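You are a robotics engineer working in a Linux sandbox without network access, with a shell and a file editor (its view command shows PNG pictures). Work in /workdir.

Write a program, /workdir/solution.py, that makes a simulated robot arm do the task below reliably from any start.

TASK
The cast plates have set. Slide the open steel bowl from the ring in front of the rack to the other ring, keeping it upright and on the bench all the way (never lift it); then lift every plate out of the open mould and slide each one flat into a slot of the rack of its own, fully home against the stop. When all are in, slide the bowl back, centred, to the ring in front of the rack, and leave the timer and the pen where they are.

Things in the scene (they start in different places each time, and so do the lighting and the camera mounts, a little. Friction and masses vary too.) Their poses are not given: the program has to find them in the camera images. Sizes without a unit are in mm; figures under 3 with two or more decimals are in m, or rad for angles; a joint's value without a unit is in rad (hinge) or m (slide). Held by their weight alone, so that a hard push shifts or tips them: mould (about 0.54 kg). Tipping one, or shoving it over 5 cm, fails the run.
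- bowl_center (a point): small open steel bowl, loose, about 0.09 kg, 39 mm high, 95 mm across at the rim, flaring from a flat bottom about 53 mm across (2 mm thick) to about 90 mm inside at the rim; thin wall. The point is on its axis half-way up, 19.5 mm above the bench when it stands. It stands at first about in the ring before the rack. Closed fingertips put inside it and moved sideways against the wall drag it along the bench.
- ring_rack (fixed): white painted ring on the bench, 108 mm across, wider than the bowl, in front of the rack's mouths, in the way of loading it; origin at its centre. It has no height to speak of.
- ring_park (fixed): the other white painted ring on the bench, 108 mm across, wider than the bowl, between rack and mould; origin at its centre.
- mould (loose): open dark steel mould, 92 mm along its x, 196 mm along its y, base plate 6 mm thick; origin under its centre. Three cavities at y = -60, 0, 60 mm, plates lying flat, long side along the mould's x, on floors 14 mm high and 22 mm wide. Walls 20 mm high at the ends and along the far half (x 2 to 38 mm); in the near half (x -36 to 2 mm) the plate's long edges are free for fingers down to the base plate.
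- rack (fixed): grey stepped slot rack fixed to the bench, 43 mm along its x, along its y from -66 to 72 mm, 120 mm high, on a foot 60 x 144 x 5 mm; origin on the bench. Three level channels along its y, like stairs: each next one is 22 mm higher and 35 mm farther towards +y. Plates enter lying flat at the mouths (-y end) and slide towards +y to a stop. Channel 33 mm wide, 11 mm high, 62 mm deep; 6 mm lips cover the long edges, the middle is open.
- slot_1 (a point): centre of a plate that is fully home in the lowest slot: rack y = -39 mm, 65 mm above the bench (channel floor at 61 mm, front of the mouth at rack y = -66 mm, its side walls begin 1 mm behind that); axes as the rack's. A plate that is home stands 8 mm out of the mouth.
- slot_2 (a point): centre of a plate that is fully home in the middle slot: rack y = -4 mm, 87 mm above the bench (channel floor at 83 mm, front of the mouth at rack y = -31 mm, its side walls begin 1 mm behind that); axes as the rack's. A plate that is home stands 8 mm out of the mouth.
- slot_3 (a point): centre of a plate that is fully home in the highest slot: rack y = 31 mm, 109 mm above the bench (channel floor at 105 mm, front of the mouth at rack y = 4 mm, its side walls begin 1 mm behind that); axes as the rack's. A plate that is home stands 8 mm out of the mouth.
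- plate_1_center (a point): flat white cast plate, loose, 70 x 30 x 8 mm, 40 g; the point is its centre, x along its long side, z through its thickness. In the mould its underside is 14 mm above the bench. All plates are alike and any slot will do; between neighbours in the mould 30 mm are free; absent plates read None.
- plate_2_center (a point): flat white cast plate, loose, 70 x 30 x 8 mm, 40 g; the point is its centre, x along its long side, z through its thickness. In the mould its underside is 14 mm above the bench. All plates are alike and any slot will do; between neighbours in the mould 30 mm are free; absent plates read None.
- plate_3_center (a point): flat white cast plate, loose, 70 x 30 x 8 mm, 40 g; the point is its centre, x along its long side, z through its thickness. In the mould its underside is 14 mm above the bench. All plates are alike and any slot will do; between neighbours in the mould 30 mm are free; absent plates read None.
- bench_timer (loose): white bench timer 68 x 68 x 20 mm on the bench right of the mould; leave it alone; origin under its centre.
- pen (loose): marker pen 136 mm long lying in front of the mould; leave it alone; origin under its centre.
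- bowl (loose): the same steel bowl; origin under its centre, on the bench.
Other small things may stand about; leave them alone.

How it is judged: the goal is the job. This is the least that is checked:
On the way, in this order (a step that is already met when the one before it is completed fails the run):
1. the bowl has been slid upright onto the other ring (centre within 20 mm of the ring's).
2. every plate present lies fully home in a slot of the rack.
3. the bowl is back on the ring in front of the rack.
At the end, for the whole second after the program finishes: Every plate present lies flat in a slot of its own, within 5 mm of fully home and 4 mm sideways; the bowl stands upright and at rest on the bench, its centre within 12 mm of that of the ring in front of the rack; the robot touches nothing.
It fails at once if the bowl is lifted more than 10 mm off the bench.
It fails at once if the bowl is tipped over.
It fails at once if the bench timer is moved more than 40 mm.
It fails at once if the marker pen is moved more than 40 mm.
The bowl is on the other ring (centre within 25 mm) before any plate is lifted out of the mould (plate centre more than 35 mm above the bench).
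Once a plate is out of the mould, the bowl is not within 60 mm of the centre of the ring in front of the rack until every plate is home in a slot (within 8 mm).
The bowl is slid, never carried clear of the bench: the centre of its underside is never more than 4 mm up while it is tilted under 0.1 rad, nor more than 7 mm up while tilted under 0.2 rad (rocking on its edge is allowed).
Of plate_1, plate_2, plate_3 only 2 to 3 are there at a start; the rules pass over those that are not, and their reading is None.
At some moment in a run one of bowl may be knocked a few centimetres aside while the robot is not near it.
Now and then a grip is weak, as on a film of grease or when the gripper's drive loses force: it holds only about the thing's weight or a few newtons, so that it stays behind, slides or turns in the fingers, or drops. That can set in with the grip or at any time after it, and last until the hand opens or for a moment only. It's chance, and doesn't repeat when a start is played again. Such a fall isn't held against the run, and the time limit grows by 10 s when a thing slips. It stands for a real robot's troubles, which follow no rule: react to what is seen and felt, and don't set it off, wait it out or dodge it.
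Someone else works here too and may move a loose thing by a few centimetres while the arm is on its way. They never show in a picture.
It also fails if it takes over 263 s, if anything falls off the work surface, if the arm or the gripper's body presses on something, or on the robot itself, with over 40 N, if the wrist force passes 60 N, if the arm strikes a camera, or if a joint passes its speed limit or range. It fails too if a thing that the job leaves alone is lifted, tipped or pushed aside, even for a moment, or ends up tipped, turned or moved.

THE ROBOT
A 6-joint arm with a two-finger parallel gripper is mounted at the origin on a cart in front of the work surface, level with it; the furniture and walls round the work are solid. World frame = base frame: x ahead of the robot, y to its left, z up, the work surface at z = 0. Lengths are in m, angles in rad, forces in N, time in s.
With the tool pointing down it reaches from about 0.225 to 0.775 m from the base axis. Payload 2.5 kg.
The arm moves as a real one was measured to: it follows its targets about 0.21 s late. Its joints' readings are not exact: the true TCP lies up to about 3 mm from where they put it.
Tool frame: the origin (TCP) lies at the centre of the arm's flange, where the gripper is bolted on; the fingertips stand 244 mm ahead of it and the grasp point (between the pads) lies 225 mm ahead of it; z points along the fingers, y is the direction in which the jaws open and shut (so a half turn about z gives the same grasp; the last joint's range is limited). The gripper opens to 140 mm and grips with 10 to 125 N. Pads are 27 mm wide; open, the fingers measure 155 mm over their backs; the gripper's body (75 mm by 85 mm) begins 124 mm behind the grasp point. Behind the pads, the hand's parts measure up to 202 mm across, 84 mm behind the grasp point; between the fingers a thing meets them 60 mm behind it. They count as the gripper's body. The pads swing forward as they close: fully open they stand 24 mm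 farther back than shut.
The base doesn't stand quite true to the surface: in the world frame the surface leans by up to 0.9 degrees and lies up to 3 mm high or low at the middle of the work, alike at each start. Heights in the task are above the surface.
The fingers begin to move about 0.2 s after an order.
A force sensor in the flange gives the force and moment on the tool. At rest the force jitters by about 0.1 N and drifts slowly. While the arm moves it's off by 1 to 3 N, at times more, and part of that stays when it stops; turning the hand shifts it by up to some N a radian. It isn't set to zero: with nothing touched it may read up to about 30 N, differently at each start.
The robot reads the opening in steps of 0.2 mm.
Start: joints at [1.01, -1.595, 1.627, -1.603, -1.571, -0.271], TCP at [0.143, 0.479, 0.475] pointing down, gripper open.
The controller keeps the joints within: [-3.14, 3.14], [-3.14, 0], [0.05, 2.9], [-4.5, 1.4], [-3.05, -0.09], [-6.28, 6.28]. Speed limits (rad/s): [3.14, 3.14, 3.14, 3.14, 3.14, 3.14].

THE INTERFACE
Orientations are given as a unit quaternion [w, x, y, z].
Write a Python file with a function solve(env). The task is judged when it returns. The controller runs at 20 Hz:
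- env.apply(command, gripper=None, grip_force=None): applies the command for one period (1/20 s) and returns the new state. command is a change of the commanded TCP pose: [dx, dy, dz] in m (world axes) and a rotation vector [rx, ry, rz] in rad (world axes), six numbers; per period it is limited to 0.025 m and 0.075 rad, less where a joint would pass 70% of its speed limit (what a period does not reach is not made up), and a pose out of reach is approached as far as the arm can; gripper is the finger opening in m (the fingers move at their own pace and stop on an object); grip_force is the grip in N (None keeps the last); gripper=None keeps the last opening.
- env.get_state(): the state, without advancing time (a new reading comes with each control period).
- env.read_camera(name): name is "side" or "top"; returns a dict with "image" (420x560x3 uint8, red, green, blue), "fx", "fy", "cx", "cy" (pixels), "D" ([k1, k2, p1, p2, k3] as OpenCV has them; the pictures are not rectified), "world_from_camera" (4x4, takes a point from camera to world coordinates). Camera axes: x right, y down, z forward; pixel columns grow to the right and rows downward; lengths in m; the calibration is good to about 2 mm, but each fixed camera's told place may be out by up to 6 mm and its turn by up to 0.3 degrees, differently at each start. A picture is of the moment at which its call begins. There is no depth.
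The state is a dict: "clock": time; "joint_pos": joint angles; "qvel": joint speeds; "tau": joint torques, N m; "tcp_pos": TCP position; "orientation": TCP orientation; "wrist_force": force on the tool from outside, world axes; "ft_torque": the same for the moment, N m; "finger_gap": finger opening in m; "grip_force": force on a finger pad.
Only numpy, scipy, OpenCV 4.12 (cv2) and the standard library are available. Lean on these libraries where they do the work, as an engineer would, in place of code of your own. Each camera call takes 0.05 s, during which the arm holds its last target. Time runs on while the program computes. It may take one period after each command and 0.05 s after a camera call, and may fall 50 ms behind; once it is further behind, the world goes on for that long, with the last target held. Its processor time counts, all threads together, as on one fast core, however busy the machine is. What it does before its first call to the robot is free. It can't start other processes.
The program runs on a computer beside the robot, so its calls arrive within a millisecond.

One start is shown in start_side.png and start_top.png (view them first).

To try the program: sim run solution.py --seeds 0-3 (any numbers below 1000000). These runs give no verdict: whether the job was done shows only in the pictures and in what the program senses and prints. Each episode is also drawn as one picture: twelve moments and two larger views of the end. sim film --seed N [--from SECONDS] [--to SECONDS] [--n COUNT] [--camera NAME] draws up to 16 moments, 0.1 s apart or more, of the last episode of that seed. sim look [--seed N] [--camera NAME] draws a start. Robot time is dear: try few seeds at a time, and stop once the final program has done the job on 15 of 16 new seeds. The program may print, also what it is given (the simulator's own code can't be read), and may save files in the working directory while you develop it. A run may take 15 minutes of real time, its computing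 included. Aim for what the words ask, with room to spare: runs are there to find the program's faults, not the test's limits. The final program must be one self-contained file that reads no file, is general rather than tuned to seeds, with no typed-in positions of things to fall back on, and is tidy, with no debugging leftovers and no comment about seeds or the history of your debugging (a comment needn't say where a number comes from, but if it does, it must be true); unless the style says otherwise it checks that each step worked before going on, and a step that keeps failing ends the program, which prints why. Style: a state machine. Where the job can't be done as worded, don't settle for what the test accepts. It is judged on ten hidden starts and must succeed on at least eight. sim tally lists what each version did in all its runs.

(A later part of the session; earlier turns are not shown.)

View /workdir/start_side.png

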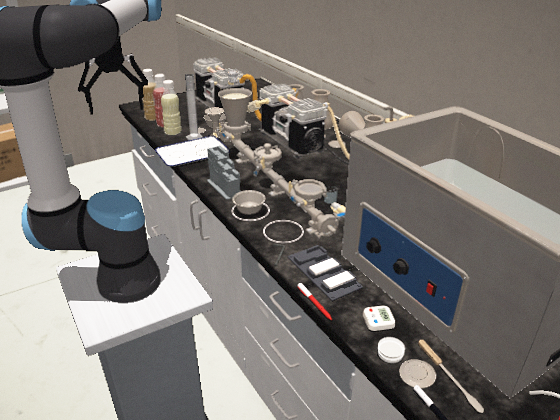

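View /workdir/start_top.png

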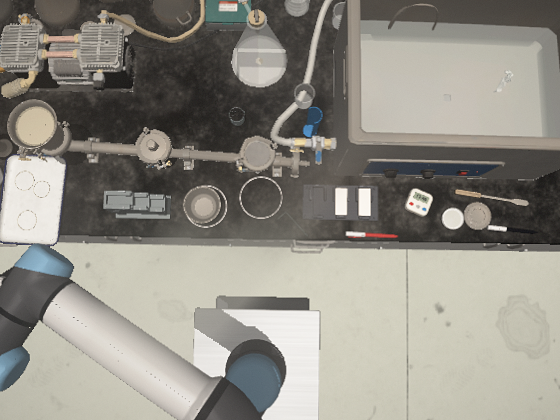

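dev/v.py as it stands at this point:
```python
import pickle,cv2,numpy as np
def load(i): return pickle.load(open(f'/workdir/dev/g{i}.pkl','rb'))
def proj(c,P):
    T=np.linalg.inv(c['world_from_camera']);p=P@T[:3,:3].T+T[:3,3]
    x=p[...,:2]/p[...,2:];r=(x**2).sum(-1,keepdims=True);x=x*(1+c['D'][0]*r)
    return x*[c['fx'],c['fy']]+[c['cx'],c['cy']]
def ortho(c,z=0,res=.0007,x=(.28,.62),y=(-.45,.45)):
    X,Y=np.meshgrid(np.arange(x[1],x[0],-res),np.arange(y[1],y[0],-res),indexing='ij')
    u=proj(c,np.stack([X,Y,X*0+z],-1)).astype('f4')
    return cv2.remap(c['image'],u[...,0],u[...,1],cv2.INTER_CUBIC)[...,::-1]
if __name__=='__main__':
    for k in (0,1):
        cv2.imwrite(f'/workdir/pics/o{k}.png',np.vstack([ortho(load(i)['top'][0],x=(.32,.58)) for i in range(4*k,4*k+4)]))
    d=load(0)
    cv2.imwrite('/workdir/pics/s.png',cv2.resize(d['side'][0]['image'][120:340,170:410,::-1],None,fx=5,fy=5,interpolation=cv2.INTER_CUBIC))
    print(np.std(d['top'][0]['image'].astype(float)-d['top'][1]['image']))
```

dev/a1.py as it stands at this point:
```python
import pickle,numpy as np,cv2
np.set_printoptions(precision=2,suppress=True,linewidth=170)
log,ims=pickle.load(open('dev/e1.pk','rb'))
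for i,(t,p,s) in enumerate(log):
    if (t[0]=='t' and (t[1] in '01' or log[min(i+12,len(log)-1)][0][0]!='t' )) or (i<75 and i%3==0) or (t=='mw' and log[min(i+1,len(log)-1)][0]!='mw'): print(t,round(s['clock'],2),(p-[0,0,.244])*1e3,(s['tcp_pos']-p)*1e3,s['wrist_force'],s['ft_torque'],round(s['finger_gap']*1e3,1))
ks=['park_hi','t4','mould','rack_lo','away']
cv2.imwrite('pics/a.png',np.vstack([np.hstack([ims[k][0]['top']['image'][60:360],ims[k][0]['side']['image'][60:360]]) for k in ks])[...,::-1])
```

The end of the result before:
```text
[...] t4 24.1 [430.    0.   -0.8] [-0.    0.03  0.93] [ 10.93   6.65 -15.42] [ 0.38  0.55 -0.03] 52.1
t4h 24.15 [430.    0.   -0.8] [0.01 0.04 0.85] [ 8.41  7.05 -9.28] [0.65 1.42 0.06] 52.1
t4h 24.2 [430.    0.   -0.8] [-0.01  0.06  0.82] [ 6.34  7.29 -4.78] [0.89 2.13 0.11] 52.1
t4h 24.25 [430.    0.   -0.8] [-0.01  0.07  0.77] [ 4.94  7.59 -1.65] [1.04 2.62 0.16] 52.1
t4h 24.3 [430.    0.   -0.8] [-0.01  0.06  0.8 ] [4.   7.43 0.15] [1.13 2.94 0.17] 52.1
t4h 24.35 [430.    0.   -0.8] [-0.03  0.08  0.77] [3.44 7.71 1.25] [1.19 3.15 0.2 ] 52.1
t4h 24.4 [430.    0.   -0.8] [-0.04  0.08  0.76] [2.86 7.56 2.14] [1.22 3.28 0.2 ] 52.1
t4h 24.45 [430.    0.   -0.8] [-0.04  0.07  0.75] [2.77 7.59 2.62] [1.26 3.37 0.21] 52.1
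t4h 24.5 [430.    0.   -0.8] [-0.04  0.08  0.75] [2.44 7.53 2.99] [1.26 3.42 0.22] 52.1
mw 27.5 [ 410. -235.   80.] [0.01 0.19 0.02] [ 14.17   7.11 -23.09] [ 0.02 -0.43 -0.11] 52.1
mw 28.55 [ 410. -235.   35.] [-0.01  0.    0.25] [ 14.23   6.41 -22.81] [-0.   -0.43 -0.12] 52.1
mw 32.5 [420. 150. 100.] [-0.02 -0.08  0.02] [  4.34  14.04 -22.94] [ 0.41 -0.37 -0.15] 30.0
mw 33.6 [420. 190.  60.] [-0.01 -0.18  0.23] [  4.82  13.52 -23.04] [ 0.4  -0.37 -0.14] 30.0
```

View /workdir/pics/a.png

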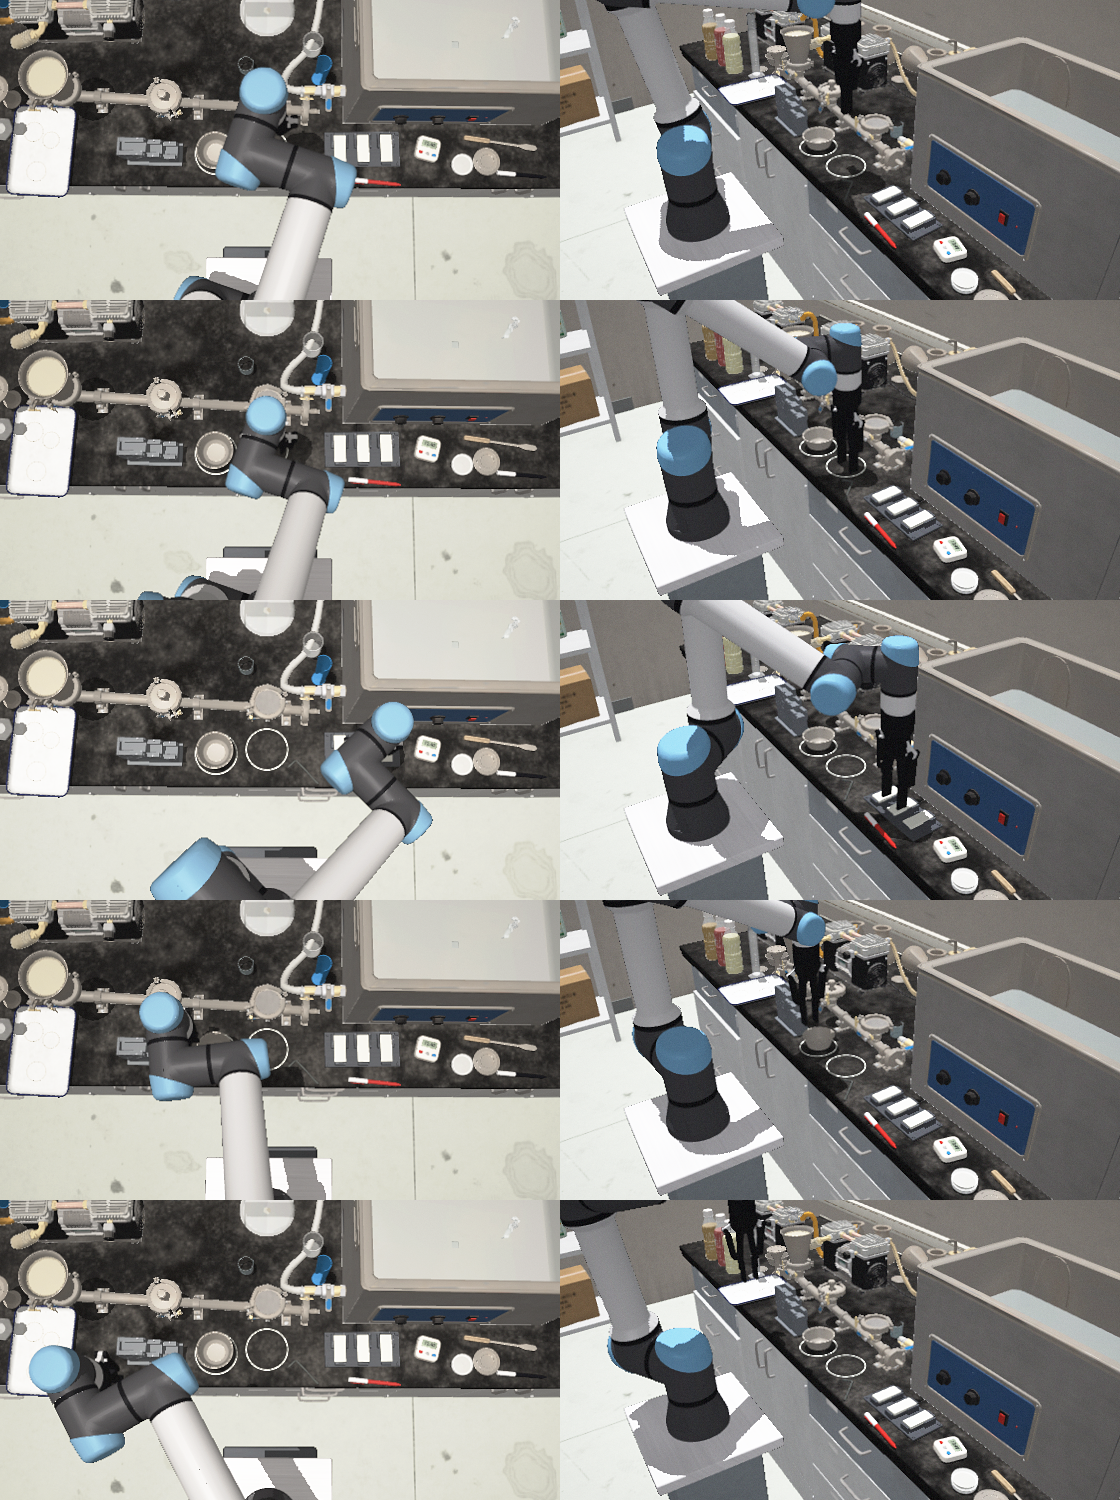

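```bash
cd /workdir; cat > dev/p_head.py <<'E'
"""Park the bowl, load the cast plates into the rack, and slide the bowl back.

The cameras find things to within about a centimetre; touch does the rest. The
fingertips feel the bench's lean and the rack's pose, and what they feel is also
used to correct the cameras. All positions are in metres in the bench frame: the
world frame, leant and shifted so that the surface is z = 0.
"""
import itertools
from collections import Counter
from dataclasses import dataclass

import cv2
import numpy as np
from scipy import ndimage, optimize
from scipy.spatial.transform import Rotation

MM = 1e-3
PERIOD = 0.05
UP = np.array([0.0, 0.0, 1.0])

# Sizes of the things.
RING_RADIUS = 54 * MM
BOWL_RADIUS, BOWL_HEIGHT = 47.5 * MM, 39 * MM
BOWL_FOOT_RADIUS = 26.5 * MM
PLATE = np.array([70, 30, 8]) * MM
MOULD_BASE, MOULD_FLOOR = 6 * MM, 14 * MM
RACK_WIDTH, RACK_HEIGHT, RACK_BACK = 43 * MM, 120 * MM, 72 * MM
SLOT_MOUTHS = np.array([-66, -31, 4]) * MM
SLOT_FLOORS = np.array([61, 83, 105]) * MM
SLOT_HEIGHT, SLOT_DEPTH = 11 * MM, 62 * MM
STEP_TOPS = SLOT_FLOORS + RACK_HEIGHT - SLOT_FLOORS[-1]

# Sizes of the robot.
REACH = (0.225, 0.775)
TOOL_LENGTH = 244 * MM
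PAD_WIDTH, PAD_THICKNESS = 27 * MM, 7.5 * MM


class Abort(Exception):
    """The job can't go on; the message says why."""


def heading(yaw):
    """Level unit vector at the given yaw."""
    return np.array([np.cos(yaw), np.sin(yaw), 0.0])


def at_height(point, z):
    return np.array([point[0], point[1], z])


def distance(a, b):
    """Distance in the plane of the bench."""
    return float(np.hypot(a[0] - b[0], a[1] - b[1]))


def circle(radius, z, count=48):
    angles = np.linspace(0, 2 * np.pi, count, endpoint=False)
    return np.c_[radius * np.cos(angles), radius * np.sin(angles), np.full(count, z)]


def edge_pairs(a, b, inward, count, margin):
    """Points just inside and just outside the edge from a to b."""
    points = np.linspace(a, b, 2 * count + 1)[1::2]
    return np.stack([points + margin * np.array(inward), points - margin * np.array(inward)])


def rectangle_pairs(length, width, z, margin):
    """Edge pairs round a level rectangle centred on the z axis."""
    x, y = length / 2, width / 2
    return np.concatenate([
        edge_pairs((-x, y, z), (x, y, z), (0, -1, 0), 14, margin),
        edge_pairs((-x, -y, z), (x, -y, z), (0, 1, 0), 14, margin),
        edge_pairs((x, -y, z), (x, y, z), (-1, 0, 0), 7, margin),
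        edge_pairs((-x, -y, z), (-x, y, z), (1, 0, 0), 7, margin)], axis=1)


def place(points, poses):
    """Points (..., 3) of a model at each level pose (x, y, yaw): (poses, ..., 3)."""
    poses = np.atleast_2d(poses)
    x, y, yaw = (poses[:, i].reshape((-1,) + (1,) * (points.ndim - 1)) for i in range(3))
    c, s = np.cos(yaw), np.sin(yaw)
    return np.stack([x + c * points[..., 0] - s * points[..., 1],
                     y + s * points[..., 0] + c * points[..., 1],
                     0 * x + points[..., 2]], axis=-1)


def grid(centre, spans, steps):
    axes = [c + np.arange(-round(span / step), round(span / step) + 1) * step
            for c, span, step in zip(centre, spans, steps)]
    return np.stack(np.meshgrid(*axes, indexing="ij"), axis=-1).reshape(-1, len(axes))


def climb(score, start, steps, levels=4):
    """Pattern search for the nearest peak of a batched score: (pose, score)."""
    best, steps = np.array(start, float), np.array(steps, float)
    moves = np.array(list(itertools.product(*[(0, -1, 1) if s else (0,) for s in steps])))
    moves = moves[np.abs(moves).sum(axis=1) <= 2]
    for _ in range(levels):
        for _ in range(8):
            values = score(best + moves * steps)
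            index = int(np.argmax(values))
            best = best + moves[index] * steps
            if index == 0:
                break
        steps = steps / 2
    return best, float(values[index])


# ---------------------------------------------------------------- cameras

class Camera:
    """A fixed camera whose told pose is corrected by points of known position."""

    POSE_SIGMA = np.r_[np.full(3, 3.5 * MM), np.full(3, np.radians(0.2))]

    def __init__(self, env, name, bench):
        self.env, self.name, self.bench = env, name, bench
        self.correction = np.zeros(6)
        self.landmarks = {}
        self.shoot()

    def shoot(self):
        self.shot = self.env.read_camera(self.name)
        self.grey = self.shot["image"].min(axis=2).astype(np.float32)
        self.log = np.log(self.shot["image"].mean(axis=2, dtype=np.float32) + 20)

    def pose(self, correction=None):
        """Rotation matrix and position in the bench frame."""
        correction = self.correction if correction is None else correction
        told = np.asarray(self.shot["world_from_camera"])
        turn = Rotation.from_rotvec(correction[3:]) * self.bench.lean.inv()
        return turn.as_matrix() @ told[:3, :3], self.bench.from_world(told[:3, 3]) + correction[:3]

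    def project(self, points, correction=None):
        rotation, position = self.pose(correction)
        local = (points - position) @ rotation
        x, y = local[..., 0] / local[..., 2], local[..., 1] / local[..., 2]
        k1, k2, p1, p2, k3 = self.shot["D"]
        r2 = x * x + y * y
        radial = 1 + r2 * (k1 + r2 * (k2 + r2 * k3))
        u = x * radial + 2 * p1 * x * y + p2 * (r2 + 2 * x * x)
        v = y * radial + 2 * p2 * x * y + p1 * (r2 + 2 * y * y)
        return np.stack([u * self.shot["fx"] + self.shot["cx"],
                         v * self.shot["fy"] + self.shot["cy"]], axis=-1)

    def sample(self, image, points):
        pixels = self.project(points)
        return ndimage.map_coordinates(image, [pixels[..., 1], pixels[..., 0]], order=1, mode="nearest")

    def contrast(self, pairs, scale=0.6):
        """How much brighter each first point is than its second, -1 to 1; pairs is (n, 2, m, 3)."""
        values = self.sample(self.log, pairs)
        return np.tanh((values[:, 0] - values[:, 1]) / scale)

    def pin(self, name, seen, true, sigma):
        """Correct the pose, knowing that what now appears at `seen` really is at `true`."""
        self.landmarks[name] = (self.project(seen), true, sigma)
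        pixels, points, sigmas = map(np.array, zip(*self.landmarks.values()))
        metres_per_pixel = np.linalg.norm(points - self.pose()[1], axis=1) / self.shot["fx"]

        def residuals(scaled):
            error = self.project(points, scaled * self.POSE_SIGMA) - pixels
            return np.r_[(error * (metres_per_pixel / sigmas)[:, None]).ravel(), scaled]

        self.correction = optimize.least_squares(residuals, np.zeros(6)).x * self.POSE_SIGMA


class Bench:
    """The frame of the work surface."""

    def __init__(self):
        self.lean, self.offset = Rotation.identity(), np.zeros(3)

    def fit(self, world_points):
        a, b, c = np.linalg.lstsq(np.c_[world_points[:, :2], np.ones(len(world_points))],
                                  world_points[:, 2], rcond=None)[0]
        self.lean, self.offset = Rotation.from_rotvec([b, -a, 0]), c * UP

    def to_world(self, point):
        return self.lean.apply(point) + self.offset

    def from_world(self, point):
        return self.lean.inv().apply(point - self.offset)


# ---------------------------------------------------------------- finding things

def ring_score(camera, poses):
    line = circle(RING_RADIUS, 0)
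    sides = [camera.contrast(place(np.stack([line, circle(RING_RADIUS + d, 0)]), poses), 1.0)
             for d in (-5 * MM, 5 * MM)]
    return np.minimum(*sides).mean(axis=1)


def fit_ring(camera, near, span):
    """Centre of the painted ring within `span` of `near`, and its score."""
    poses = grid([near[0], near[1], 0], [span, span, 0], [2 * MM, 2 * MM, 1])
    pose, score = climb(lambda p: ring_score(camera, p), poses[np.argmax(ring_score(camera, poses))],
                        [MM, MM, 0])
    return at_height(pose, 0), score


def plan_view(camera, image, z, step, centre, spans):
    """The image as if it were painted on a level plane: (plane points, picture)."""
    xs, ys = (np.arange(c - span, c + span, step) for c, span in zip(centre, spans))
    points = np.stack(np.meshgrid(xs, ys, [z], indexing="ij"), axis=-1)[:, :, 0]
    return points, camera.sample(image, points)


def peaks(scores, spacing, count):
    """Indices of the highest local maxima, at least `spacing` cells apart."""
    rows, columns = np.nonzero(scores == ndimage.maximum_filter(scores, 2 * spacing + 1))
    order = np.argsort(-scores[rows, columns])[:count]
    return list(zip(rows[order], columns[order]))


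def find_rings(top):
    """The two best painted rings within the arm's reach."""
    step = 2 * MM
    points, view = plan_view(top, top.log, 0, step, (np.mean(REACH), 0), (np.ptp(REACH) / 2, REACH[1]))
    lines = np.minimum(cv2.morphologyEx(view, cv2.MORPH_TOPHAT, np.ones((5, 5))), 0.8)
    radii = np.hypot(*np.mgrid[-32:33, -32:33]) * step
    kernel = (np.abs(radii - RING_RADIUS) < 1.5 * MM).astype(np.float32)
    scores = cv2.filter2D(lines, -1, kernel / kernel.sum(), borderType=cv2.BORDER_CONSTANT)
    rings = [fit_ring(top, points[index], 4 * MM) for index in peaks(scores, 30, 8)]
    return sorted(rings, key=lambda ring: -ring[1])[:2]


def bowl_outline(camera, near):
    """Edge pairs round the bowl's outline as this camera sees it, about the bowl's origin."""
    sight = at_height(near, 0) - camera.pose()[1]
    sight /= np.linalg.norm(sight)
    across = np.cross(sight, UP)
    across /= np.linalg.norm(across)
    axes = np.stack([across, np.cross(sight, across)])
    body = np.r_[circle(BOWL_RADIUS, BOWL_HEIGHT - MM, 96), circle(BOWL_FOOT_RADIUS, 0, 96)]
    normals = circle(1, 0, 48) [:, :2] @ axes
    rim = body[np.argmax(normals @ body.T, axis=1)]
    return np.stack([rim - 2 * MM * normals, rim + 2 * MM * normals])


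def fit_bowl(cameras, near, span):
    """Foot centre of the bowl within `span` of `near`, and its score."""
    outlines = [bowl_outline(camera, near) for camera in cameras]

    def score(poses):
        return np.mean([camera.contrast(place(outline, poses)).mean(axis=1)
                        for camera, outline in zip(cameras, outlines)], axis=0)

    poses = grid([near[0], near[1], 0], [span, span, 0], [3 * MM, 3 * MM, 1])
    pose, value = climb(score, poses[np.argmax(score(poses))], [1.5 * MM, 1.5 * MM, 0])
    return at_height(pose, 0), value


def find_rack(top, ring):
    """Pose (x, y, yaw) of the rack whose mouths face the ring, and its score."""
    half, margin = RACK_WIDTH / 2, 2 * MM
    ends = np.r_[SLOT_MOUTHS, RACK_BACK]
    edges = [edge_pairs((side * half, front, z), (side * half, back, z), (-side, 0, 0),
                        round((back - front) / (6 * MM)), margin)
             for front, back, z in zip(ends, ends[1:], STEP_TOPS) for side in (-1, 1)]
    edges.append(edge_pairs((-half, RACK_BACK, RACK_HEIGHT), (half, RACK_BACK, RACK_HEIGHT), (0, -1, 0), 10, margin))
    edges.append(edge_pairs((-half, ends[0], SLOT_FLOORS[0]), (half, ends[0], SLOT_FLOORS[0]), (0, 1, 0), 10, margin))
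    outline = np.concatenate(edges, axis=1)

    def score(poses):
        return top.contrast(place(outline, poses), 0.4).mean(axis=1)

    yaw, away = grid([0, 0.17], [np.pi, 0.05], [0.02, 4 * MM]).T
    poses = np.c_[ring[0] - away * np.sin(yaw), ring[1] + away * np.cos(yaw), yaw]
    starts = poses[np.argsort(-score(poses))[:8]]
    return max((climb(score, start, [2 * MM, 2 * MM, 0.02]) for start in starts), key=lambda fit: fit[1])

E
cat > dev/t1.py <<'E'
import sys,time; sys.path.insert(0,'dev')
from p_head import *
import v
np.set_printoptions(precision=1,suppress=True,linewidth=170)
class Env:
    def __init__(s,d): s.d=d
    def read_camera(s,n): return s.d[n][0]
rows=[]
for i in range(8):
    e=Env(v.load(i));b=Bench();top,side=Camera(e,'top',b),Camera(e,'side',b)
    t=time.time();rings=find_rings(top);t1=time.time()
    bowls=[fit_bowl([top],r[0],.06) for r in rings];k=int(np.argmax([x[1] for x in bowls]));t2=time.time()
    rack=find_rack(top,rings[k][0]);t3=time.time()
    sr=[fit_ring(side,r[0],.035) for r in rings]
    side.pin('p',sr[1-k][0],rings[1-k][0],.001)
    sb=fit_bowl([side],bowls[k][0],.06)
    print(i,[(r[0][:2]*1e3,round(r[1],2)) for r in rings],'bowl',bowls[k][0][:2]*1e3,round(bowls[k][1],2),round(bowls[1-k][1],2),'rack',rack[0]*[1e3,1e3,57.3],round(rack[1],2),'rel',place(np.r_[rings[k][0][:2]-rack[0][:2],0][None],[0,0,-rack[0][2]])[0,0,:2]*1e3)
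    print('    side',[((a[0]-r[0])[:2]*1e3,round(a[1],2)) for a,r in zip(sr,rings)],(sb[0]-bowls[k][0])[:2]*1e3,round(sb[1],2),'t',np.diff([t,t1,t2,t3])*1e3, top.grey.max())
    row=[]
    for c,(x0,y0,w,h) in((top,(80,160,220,80)),(side,(190,130,140,80))):
        im=cv2.resize(c.shot['image'][y0:y0+h,x0:x0+w,::-1],None,fx=4,fy=4,interpolation=cv2.INTER_NEAREST)
        P=[r[0]+circle(RING_RADIUS,0,16) for r in rings]+[bowls[k][0]+bowl_outline(c,bowls[k][0]).mean(0)[::2]]
        ends=np.r_[SLOT_MOUTHS,RACK_BACK]
        P+=[place(np.array([[s*.0215,y,z] for s in(-1,1) for j,z in enumerate(STEP_TOPS) for y in ends[j:j+2]]),rack[0])[0]]
        for p in c.project(np.vstack(P)): cv2.circle(im,tuple(np.round((p-[x0,y0]+.5)*4-.5).astype(int)),1,(0,0,255),-1)
        row.append(im)
    rows.append(np.hstack(row))
cv2.imwrite('pics/a.png',np.vstack(rows[:5]))
E
python3 dev/t1.py
```

View /workdir/pics/a.png

```text
0 [(array([432.4,   7.4]), 0.8), (array([422.1, 140.1]), 0.45)] bowl [424.4 140.1] 0.72 0.22 rack [418.8 295.6  -1.1] 0.85 rel [   6.4 -155.4]
    side [(array([-7.9,  0.6]), 0.52), (array([-7.9,  1.8]), 0.38)] [0.9 3.4] 0.73 t [ 67.8  27.2 172.1] 255.0
1 [(array([429.8,   4.1]), 0.8), (array([422.8, 181.6]), 0.52)] bowl [422.2 181.6] 0.72 0.18 rack [408.1 339.4   5.6] 0.88 rel [  -0.8 -158.4]
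    side [(array([  6. , -12.4]), 0.59), (array([  7.5, -10.3]), 0.35)] [1.7 4.7] 0.7 t [49.6 19.8 85.7] 255.0
2 [(array([433.8,  -6.1]), 0.78), (array([411.8, 129.4]), 0.57)] bowl [407.6 132.6] 0.63 0.17 rack [406.1 288.8   3.2] 0.93 rel [  -3.1 -159.5]
    side [(array([1.2, 1.3]), 0.57), (array([2.1, 2. ]), 0.44)] [1.5 0.6] 0.72 t [48.1 21.6 92.3] 255.0
3 [(array([435.6,   0.8]), 0.78), (array([416.3, 141.5]), 0.44)] bowl [410.6 138.5] 0.43 0.18 rack [414.5 299.2  -0.1] 0.89 rel [   2.1 -157.7]
    side [(array([ 1.5, 12.9]), 0.42), (array([ 1.6, 15. ]), 0.35)] [2.1 4.5] 0.71 t [49.7 23.7 82.4] 255.0
4 [(array([426.9,   0. ]), 0.72), (array([414.1, 150.3]), 0.51)] bowl [410.6 154.4] 0.76 0.16 rack [413.4 308.5  -0.4] 0.93 rel [   1.9 -158.2]
    side [(array([ 3.5, -1.6]), 0.52), (array([3.5, 1.1]), 0.35)] [0.8 4.5] 0.68 t [49.8 23.5 91.8] 252.0
5 [(array([429.5,  -1.5]), 0.71), (array([414.3, 164.6]), 0.39)] bowl [408.4 159. ] 0.52 0.15 rack [416.1 323.3   0.9] 0.93 rel [  -4.2 -158.7]
    side [(array([3.1, 9.6]), 0.46), (array([ 2.8, 13.5]), 0.37)] [1.5 5.1] 0.68 t [ 46.9  22.1 101.3] 255.0
6 [(array([438.1, -11.7]), 0.67), (array([424.6, 140.1]), 0.47)] bowl [422.9 142.4] 0.68 0.15 rack [412.2 297.6   1.9] 0.91 rel [   7.3 -157.8]
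    side [(array([ 7.5, 11. ]), 0.45), (array([ 9.5, 13.4]), 0.31)] [2.3 2.3] 0.72 t [46.6 21.6 90.7] 243.0
7 [(array([433.6,  -4.1]), 0.74), (array([416.3, 174.8]), 0.43)] bowl [420.2 178.3] 0.78 0.16 rack [414.3 330.5   1. ] 0.89 rel [  -0.8 -155.7]
    side [(array([-4.4,  6.9]), 0.48), (array([-3. ,  9.1]), 0.32)] [2.1 3.2] 0.7 t [ 50.5  20.6 101.5] 255.0
```

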